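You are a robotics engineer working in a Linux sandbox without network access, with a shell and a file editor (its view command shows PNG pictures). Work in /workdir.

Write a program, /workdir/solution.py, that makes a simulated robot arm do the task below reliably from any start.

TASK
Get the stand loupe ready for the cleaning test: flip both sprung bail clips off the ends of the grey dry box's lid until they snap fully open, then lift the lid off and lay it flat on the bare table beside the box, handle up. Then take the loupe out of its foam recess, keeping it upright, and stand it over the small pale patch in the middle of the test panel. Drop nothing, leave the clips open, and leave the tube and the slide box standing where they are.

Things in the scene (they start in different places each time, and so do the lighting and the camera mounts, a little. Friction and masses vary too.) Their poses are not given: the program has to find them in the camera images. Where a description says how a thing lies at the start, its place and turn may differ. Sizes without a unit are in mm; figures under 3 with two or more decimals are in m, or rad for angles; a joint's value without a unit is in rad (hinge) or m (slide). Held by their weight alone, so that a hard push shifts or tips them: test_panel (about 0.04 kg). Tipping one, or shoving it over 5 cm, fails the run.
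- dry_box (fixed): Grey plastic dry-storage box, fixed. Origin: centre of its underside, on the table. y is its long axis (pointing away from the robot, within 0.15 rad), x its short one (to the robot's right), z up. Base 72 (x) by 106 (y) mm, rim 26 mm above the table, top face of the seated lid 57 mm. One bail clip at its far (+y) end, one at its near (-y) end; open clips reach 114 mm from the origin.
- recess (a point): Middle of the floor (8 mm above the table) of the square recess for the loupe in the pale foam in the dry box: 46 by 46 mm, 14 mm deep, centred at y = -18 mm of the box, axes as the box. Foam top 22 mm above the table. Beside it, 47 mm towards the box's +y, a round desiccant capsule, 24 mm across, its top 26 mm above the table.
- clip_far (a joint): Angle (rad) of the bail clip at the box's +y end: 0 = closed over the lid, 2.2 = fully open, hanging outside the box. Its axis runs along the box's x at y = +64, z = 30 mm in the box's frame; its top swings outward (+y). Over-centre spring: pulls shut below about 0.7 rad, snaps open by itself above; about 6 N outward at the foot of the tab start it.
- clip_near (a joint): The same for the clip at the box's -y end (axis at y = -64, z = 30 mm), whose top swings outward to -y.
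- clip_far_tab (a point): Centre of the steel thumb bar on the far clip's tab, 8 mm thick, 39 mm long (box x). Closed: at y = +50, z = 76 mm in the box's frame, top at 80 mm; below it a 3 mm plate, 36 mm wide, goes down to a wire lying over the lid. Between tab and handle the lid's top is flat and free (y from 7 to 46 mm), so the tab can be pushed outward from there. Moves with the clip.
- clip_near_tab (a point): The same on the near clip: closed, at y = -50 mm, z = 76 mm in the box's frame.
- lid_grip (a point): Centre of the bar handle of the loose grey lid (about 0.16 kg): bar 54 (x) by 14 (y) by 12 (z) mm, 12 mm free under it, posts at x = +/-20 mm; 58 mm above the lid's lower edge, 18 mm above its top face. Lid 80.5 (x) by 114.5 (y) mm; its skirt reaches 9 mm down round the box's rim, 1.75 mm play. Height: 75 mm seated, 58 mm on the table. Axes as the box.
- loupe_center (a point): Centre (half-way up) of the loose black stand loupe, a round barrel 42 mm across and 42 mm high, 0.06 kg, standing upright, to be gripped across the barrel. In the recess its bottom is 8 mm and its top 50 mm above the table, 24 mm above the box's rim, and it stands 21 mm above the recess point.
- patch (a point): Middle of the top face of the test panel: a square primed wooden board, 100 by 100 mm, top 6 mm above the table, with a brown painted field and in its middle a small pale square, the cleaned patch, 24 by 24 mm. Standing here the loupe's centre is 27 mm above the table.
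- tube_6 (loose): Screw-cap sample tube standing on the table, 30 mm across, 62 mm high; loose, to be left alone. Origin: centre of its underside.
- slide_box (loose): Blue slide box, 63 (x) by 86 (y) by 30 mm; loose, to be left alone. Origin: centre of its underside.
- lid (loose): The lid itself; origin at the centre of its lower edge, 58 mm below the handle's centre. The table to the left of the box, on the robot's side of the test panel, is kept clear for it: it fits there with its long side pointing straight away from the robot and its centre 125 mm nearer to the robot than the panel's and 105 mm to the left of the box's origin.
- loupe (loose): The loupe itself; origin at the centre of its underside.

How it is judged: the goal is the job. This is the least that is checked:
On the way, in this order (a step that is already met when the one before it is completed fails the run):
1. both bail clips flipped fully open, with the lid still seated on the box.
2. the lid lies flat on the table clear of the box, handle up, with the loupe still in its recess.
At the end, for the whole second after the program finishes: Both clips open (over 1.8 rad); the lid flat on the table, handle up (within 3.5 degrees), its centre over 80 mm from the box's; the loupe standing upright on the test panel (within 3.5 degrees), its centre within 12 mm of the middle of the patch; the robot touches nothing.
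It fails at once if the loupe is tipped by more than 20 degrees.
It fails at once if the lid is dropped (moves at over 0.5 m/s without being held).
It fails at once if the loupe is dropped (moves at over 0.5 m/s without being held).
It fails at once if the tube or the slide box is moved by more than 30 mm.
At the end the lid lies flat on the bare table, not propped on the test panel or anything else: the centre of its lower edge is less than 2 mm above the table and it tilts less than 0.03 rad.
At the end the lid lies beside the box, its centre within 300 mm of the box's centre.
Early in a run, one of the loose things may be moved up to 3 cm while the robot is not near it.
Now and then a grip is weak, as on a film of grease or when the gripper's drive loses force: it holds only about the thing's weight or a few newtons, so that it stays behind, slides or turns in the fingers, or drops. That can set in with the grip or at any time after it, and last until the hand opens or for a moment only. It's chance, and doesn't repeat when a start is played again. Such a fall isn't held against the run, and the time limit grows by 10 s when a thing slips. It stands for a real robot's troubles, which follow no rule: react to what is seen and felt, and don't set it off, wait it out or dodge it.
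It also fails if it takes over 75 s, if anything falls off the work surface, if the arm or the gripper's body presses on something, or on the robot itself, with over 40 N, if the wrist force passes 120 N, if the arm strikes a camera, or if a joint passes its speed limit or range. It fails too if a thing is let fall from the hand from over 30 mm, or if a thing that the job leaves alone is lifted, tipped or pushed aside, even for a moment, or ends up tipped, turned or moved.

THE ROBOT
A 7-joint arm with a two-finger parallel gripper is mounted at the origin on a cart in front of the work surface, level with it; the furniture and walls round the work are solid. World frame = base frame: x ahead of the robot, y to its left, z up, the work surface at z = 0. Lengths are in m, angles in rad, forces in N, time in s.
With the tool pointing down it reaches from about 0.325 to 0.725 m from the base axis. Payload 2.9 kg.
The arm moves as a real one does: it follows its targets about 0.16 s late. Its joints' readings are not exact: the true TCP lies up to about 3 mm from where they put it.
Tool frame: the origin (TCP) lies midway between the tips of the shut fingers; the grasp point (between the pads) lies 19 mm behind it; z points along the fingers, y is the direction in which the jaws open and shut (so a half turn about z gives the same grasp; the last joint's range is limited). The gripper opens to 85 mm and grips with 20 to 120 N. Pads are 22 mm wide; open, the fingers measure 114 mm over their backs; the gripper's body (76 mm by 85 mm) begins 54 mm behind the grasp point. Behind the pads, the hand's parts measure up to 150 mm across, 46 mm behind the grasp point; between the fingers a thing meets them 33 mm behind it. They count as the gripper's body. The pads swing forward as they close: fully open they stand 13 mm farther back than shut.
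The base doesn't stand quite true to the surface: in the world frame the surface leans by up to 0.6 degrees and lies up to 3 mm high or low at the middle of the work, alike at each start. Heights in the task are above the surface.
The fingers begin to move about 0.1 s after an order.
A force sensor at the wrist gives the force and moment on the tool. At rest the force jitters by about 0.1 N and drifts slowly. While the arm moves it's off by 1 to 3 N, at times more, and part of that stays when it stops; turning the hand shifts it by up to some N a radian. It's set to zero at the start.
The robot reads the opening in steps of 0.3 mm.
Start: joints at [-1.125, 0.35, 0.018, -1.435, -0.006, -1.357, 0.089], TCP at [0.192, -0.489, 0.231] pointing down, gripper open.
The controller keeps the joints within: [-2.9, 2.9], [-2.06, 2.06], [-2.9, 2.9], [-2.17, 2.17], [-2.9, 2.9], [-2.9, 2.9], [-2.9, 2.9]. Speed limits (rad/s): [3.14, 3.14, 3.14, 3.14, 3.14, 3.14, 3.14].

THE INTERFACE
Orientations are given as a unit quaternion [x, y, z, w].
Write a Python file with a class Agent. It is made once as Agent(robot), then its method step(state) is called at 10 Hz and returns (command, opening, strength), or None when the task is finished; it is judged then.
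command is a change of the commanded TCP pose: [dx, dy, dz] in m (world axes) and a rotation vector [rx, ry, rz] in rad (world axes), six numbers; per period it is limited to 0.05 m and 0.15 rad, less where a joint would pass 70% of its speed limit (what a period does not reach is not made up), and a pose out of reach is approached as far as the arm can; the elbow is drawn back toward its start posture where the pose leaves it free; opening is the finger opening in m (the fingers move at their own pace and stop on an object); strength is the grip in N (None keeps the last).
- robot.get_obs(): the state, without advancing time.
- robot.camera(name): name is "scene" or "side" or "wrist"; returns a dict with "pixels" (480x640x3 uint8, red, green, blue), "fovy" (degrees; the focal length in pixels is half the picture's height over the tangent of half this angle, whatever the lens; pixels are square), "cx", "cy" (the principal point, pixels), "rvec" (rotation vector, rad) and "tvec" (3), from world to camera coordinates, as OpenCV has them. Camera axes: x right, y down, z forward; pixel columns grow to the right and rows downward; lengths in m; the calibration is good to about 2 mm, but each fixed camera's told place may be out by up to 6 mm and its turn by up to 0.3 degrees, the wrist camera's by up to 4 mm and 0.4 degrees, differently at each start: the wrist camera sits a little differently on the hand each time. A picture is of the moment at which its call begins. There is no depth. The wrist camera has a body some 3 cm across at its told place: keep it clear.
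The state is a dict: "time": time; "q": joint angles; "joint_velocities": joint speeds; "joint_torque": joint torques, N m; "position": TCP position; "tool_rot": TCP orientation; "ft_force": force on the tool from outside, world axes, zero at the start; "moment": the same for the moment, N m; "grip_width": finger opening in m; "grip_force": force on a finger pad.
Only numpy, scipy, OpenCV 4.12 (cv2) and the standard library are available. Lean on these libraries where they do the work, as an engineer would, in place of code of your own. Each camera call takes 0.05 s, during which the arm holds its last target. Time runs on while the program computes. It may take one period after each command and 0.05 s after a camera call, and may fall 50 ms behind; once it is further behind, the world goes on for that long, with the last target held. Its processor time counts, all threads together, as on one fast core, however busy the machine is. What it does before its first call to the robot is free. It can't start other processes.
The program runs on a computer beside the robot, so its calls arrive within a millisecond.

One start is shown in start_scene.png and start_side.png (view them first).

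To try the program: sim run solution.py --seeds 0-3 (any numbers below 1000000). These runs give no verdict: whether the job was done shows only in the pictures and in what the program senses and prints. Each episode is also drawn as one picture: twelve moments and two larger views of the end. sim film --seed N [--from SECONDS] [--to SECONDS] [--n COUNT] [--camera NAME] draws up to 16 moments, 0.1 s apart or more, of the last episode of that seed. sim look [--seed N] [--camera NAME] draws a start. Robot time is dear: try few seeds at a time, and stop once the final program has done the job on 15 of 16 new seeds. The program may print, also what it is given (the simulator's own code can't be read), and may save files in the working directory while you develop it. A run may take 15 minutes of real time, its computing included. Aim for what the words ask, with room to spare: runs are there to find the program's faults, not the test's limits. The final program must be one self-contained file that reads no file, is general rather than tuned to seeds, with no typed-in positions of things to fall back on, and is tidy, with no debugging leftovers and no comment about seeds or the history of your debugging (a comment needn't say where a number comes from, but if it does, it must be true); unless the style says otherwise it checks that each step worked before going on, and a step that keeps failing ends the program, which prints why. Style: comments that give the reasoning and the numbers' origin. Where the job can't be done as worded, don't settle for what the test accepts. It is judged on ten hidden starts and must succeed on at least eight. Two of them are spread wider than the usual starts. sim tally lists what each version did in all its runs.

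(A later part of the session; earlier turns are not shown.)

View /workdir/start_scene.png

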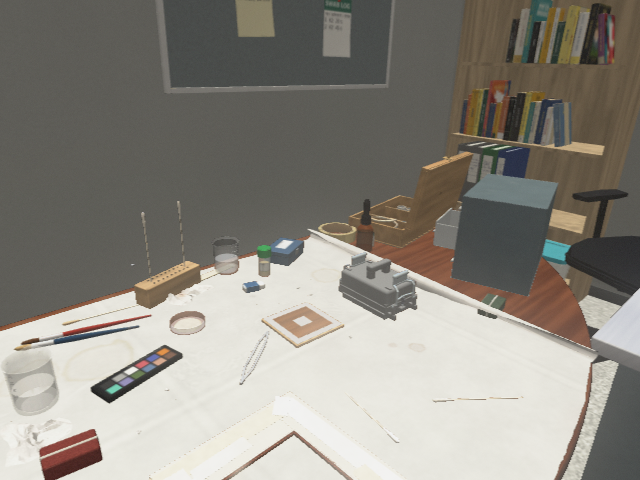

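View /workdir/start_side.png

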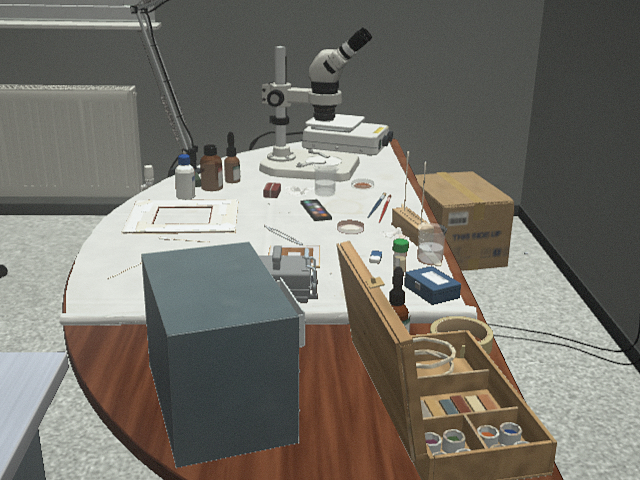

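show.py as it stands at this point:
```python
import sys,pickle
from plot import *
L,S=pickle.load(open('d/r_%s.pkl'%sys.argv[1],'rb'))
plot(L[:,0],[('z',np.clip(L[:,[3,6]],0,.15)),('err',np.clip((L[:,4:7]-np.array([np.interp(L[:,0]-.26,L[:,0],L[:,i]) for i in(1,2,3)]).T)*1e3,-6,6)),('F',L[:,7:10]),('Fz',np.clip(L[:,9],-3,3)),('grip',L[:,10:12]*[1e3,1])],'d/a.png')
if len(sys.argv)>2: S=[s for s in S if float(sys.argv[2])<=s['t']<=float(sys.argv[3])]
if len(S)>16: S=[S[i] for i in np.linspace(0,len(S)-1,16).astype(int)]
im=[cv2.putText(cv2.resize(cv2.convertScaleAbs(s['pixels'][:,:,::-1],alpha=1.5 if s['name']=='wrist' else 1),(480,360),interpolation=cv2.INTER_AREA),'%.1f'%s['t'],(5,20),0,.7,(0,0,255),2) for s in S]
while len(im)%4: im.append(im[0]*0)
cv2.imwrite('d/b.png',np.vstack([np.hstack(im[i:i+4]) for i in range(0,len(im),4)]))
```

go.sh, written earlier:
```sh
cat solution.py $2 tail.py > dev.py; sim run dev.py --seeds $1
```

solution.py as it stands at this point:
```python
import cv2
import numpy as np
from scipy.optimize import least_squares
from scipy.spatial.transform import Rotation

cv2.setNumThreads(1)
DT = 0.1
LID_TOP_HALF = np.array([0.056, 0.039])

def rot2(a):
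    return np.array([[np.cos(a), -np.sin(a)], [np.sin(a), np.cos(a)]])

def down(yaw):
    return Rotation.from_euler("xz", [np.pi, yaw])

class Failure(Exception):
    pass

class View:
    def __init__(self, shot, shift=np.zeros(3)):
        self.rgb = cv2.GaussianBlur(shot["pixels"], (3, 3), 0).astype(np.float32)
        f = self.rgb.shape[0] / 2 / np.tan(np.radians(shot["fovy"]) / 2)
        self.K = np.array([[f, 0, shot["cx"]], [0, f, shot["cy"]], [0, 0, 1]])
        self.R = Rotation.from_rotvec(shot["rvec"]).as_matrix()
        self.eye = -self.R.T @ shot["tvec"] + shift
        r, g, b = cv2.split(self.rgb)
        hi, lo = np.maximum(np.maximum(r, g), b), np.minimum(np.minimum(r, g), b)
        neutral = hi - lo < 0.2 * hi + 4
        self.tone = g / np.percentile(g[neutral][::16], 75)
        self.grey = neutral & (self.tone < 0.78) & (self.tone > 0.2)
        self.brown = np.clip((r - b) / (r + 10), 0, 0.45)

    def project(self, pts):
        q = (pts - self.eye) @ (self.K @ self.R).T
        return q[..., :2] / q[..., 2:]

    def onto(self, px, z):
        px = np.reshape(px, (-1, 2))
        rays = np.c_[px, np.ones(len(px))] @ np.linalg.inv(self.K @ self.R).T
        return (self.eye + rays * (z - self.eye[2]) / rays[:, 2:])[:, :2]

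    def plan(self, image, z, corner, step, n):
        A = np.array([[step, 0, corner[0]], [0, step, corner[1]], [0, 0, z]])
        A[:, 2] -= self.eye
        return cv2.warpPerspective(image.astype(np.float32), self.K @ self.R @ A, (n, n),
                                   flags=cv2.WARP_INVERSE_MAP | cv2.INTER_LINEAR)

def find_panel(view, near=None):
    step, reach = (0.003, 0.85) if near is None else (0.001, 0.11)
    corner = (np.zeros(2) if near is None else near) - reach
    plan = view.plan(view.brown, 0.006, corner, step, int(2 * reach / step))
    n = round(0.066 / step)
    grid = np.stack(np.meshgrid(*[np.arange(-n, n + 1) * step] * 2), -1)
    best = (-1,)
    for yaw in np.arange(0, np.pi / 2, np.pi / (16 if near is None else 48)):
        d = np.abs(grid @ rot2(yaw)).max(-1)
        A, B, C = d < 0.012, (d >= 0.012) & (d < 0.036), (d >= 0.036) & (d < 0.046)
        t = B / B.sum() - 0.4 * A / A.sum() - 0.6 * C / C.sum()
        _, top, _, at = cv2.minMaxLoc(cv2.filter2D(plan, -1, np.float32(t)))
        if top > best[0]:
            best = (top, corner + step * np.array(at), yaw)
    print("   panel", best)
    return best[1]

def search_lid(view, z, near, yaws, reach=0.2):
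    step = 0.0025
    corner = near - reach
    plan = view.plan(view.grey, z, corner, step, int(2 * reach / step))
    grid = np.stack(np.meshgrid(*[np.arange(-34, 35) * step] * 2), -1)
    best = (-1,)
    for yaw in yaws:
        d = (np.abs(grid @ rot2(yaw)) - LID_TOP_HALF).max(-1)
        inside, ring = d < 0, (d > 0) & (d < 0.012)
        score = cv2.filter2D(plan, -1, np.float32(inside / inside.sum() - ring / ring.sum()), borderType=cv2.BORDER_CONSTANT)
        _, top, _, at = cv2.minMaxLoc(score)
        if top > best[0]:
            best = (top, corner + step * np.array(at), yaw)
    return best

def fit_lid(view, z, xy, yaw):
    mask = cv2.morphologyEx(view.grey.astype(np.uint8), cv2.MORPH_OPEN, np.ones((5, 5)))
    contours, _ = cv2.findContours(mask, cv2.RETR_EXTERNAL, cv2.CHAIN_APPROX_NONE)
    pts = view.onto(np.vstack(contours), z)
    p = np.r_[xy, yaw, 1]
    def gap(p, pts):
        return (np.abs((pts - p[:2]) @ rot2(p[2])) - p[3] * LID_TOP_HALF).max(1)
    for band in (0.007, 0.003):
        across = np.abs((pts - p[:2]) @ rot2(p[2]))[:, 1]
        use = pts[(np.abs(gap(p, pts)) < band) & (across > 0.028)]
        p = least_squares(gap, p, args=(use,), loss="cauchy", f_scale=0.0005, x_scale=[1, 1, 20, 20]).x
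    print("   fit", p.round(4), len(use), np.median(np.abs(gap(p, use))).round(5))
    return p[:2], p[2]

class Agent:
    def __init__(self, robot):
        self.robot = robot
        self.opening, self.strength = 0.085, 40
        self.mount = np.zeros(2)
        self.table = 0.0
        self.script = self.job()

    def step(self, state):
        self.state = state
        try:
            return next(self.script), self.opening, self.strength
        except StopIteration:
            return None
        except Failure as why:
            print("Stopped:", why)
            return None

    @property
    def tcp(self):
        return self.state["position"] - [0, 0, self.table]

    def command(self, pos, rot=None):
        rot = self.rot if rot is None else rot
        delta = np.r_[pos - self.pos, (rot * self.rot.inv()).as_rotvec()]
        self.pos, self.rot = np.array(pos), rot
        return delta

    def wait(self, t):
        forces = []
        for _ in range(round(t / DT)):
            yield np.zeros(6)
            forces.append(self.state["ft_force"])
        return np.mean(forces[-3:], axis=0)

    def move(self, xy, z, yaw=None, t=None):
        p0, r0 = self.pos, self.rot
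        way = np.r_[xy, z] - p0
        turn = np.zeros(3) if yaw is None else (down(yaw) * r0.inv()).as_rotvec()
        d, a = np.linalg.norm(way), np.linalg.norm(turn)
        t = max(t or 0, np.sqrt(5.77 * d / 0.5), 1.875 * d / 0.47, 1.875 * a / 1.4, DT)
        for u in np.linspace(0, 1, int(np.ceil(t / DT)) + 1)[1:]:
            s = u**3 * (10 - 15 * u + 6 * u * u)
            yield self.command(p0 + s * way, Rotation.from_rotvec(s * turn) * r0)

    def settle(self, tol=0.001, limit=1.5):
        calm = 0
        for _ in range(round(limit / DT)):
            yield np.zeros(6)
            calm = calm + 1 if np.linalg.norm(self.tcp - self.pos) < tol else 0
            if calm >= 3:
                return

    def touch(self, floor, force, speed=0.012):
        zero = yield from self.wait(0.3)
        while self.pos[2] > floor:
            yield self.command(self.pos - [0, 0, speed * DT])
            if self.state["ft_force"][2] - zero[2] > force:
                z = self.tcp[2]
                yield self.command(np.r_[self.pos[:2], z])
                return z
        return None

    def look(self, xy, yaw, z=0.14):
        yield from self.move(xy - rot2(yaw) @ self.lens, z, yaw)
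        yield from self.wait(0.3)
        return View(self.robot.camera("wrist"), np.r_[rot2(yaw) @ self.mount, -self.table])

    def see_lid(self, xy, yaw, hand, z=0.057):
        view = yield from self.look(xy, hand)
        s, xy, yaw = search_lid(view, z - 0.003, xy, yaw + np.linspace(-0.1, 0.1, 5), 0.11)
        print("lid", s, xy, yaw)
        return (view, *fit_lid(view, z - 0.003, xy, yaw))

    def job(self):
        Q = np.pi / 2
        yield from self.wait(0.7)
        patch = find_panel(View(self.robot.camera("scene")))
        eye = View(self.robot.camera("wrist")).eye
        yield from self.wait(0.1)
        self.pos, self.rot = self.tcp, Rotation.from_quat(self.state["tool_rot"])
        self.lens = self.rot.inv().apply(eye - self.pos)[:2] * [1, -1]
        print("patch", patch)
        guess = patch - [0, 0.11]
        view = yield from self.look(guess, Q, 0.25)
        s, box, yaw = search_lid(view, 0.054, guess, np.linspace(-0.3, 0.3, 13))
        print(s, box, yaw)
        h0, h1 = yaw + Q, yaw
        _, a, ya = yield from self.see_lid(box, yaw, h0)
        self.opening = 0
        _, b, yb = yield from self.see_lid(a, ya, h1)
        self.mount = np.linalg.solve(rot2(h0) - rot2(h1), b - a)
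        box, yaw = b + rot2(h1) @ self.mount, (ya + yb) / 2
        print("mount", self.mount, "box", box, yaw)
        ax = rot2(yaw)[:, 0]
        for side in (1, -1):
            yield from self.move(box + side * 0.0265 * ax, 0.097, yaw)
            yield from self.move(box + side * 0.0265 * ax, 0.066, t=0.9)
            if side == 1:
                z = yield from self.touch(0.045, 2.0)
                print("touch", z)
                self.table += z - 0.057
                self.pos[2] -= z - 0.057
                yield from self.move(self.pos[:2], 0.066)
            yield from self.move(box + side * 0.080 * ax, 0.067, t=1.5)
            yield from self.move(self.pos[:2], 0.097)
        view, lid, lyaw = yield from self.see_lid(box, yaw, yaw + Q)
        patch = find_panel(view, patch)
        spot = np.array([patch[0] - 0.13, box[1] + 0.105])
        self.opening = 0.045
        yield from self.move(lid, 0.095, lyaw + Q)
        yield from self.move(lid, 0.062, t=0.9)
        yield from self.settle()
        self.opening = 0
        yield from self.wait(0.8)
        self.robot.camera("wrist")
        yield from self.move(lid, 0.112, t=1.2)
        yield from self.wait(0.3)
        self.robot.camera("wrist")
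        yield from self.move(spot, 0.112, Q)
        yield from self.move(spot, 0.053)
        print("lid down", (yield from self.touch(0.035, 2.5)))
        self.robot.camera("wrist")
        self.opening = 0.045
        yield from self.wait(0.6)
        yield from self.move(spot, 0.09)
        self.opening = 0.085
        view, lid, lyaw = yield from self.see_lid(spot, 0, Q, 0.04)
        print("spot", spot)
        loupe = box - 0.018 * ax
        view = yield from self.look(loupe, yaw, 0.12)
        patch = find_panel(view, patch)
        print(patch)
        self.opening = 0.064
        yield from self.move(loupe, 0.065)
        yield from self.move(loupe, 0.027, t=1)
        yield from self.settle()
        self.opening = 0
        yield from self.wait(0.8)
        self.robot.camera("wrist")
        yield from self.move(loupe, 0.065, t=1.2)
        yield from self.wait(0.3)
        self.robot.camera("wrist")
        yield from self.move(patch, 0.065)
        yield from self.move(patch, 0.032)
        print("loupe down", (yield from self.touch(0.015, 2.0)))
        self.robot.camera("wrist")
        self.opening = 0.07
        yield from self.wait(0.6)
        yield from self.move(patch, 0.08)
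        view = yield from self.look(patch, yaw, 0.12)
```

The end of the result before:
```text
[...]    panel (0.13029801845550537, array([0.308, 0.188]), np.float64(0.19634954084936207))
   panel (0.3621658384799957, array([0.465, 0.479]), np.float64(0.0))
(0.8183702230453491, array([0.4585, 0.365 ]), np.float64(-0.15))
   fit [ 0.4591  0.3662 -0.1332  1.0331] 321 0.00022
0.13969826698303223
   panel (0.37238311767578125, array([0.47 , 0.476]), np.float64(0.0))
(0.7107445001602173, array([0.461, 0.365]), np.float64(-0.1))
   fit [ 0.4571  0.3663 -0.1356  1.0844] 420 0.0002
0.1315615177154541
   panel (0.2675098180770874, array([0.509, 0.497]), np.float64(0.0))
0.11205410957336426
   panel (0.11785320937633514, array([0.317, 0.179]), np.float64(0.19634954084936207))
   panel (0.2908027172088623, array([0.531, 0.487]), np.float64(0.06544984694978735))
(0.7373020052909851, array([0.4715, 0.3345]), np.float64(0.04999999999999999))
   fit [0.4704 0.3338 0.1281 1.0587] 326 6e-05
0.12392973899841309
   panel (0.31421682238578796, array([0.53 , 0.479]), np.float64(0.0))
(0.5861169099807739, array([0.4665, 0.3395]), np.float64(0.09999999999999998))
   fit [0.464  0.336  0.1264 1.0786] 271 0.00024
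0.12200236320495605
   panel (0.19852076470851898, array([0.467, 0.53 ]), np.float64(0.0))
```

```bash
cd /workdir; python3 - <<'E'
s=open('solution.py').read()
s=s.replace("n = round(0.066 / step)","n = round(0.046 / step)\n    plan[::2] += 0.05")
s=s.replace("A, B, C = d < 0.012, (d >= 0.012) & (d < 0.036), (d >= 0.036) & (d < 0.046)\n        t = B / B.sum() - 0.4 * A / A.sum() - 0.6 * C / C.sum()","t = np.clip((0.012 - np.abs(d - 0.024)) / step + 0.5, 0, 1)")
s=s.replace("cv2.filter2D(plan, -1, np.float32(t)))\n        if top > best[0]:\n            best = (top, corner + step * np.array(at), yaw)","cv2.matchTemplate(plan, np.float32(t), cv2.TM_CCOEFF_NORMED))\n        if top > best[0]:\n            best = (top, corner + step * (np.array(at) + n), yaw)")
open('solution.py','w').write(s)
E
python3 -c "
from solution import *
import glob,pickle,time
for f in glob.glob('d/p1*'):
  d=pickle.load(open(f,'rb'));t=time.time();v=View(d[0]);p=find_panel(v)
  cv2.circle(v.brown,v.project(np.r_[p,0]).astype(int),45,0.05,-1);find_panel(v)
  assert abs(p[0]-.5)<.1
d[0]['pixels']=cv2.imread('start_scene.png')[:,:,::-1].copy();find_panel(View(d[0]))
" && sh go.sh 0 && python3 show.py 63632
```

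```text
   panel (0.9324493408203125, array([0.521, 0.488]), np.float64(0.0))
   panel (0.5701146125793457, array([0.788, 0.554]), np.float64(0.39269908169872414))
   panel (0.9573377966880798, array([0.476, 0.5  ]), np.float64(0.0))
   panel (0.5564658641815186, array([0.779, 0.566]), np.float64(0.39269908169872414))
   panel (0.9514614939689636, array([0.509, 0.497]), np.float64(0.0))
   panel (0.5667697191238403, array([0.599, 0.65 ]), np.float64(0.5890486225480862))
   panel (0.7992078065872192, array([0.467, 0.53 ]), np.float64(0.0))
seed 0: ran (50.25 s)
  peaks (forces smoothed over 0.04 s; joint_speed as a share of its limit): {'wrist_N': 9.12, 'joint_speed': 0.45}
  printed:
       panel (0.9326622486114502, array([0.521, 0.488]), np.float64(0.0))
    patch [0.521 0.488]
    0.8393682837486267 [0.536  0.3705] -0.15
    lid 0.881029486656189 [0.5385 0.368 ] -0.15
       fit [ 0.5395  0.3683 -0.1579  1.0071] 537 0.00015
    lid 0.8861913681030273 [0.5270157  0.37329492] -0.15792090903393508
       fit [ 0.526   0.3731 -0.1543  1.0039] 471 0.00012
    mount [0.00840948 0.00565708] box [0.53517884 0.37745535] -0.15612041542705563
    touch 0.054235710310193565
    lid 0.8659031391143799 [0.53517884 0.37495535] -0.15612041542705563
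       fit [ 0.5341  0.376  -0.1527  1.0159] 512 0.00015
       panel (0.19377264380455017, array([0.541, 0.449]), np.float64(1.112647398146385))
    lid down 0.04845016769739745
    lid 0.9769519567489624 [0.406      0.48245535] 0.0
       fit [ 0.4061  0.4825 -0.0015  1.0129] 488 6e-05
    spot [0.411      0.48245535]
       panel (0.9481316208839417, array([0.537, 0.48 ]), np.float64(1.4398966328953218))
    [0.537 0.48 ]
    loupe down 0.030924764257617466
    log 63632 t 48.8
seed 0 drawn, picture: /workdir/pics/film_8_0.png
1 run
```

View /workdir/d/a.png

View /workdir/d/b.png

View /workdir/pics/film_8_0.png

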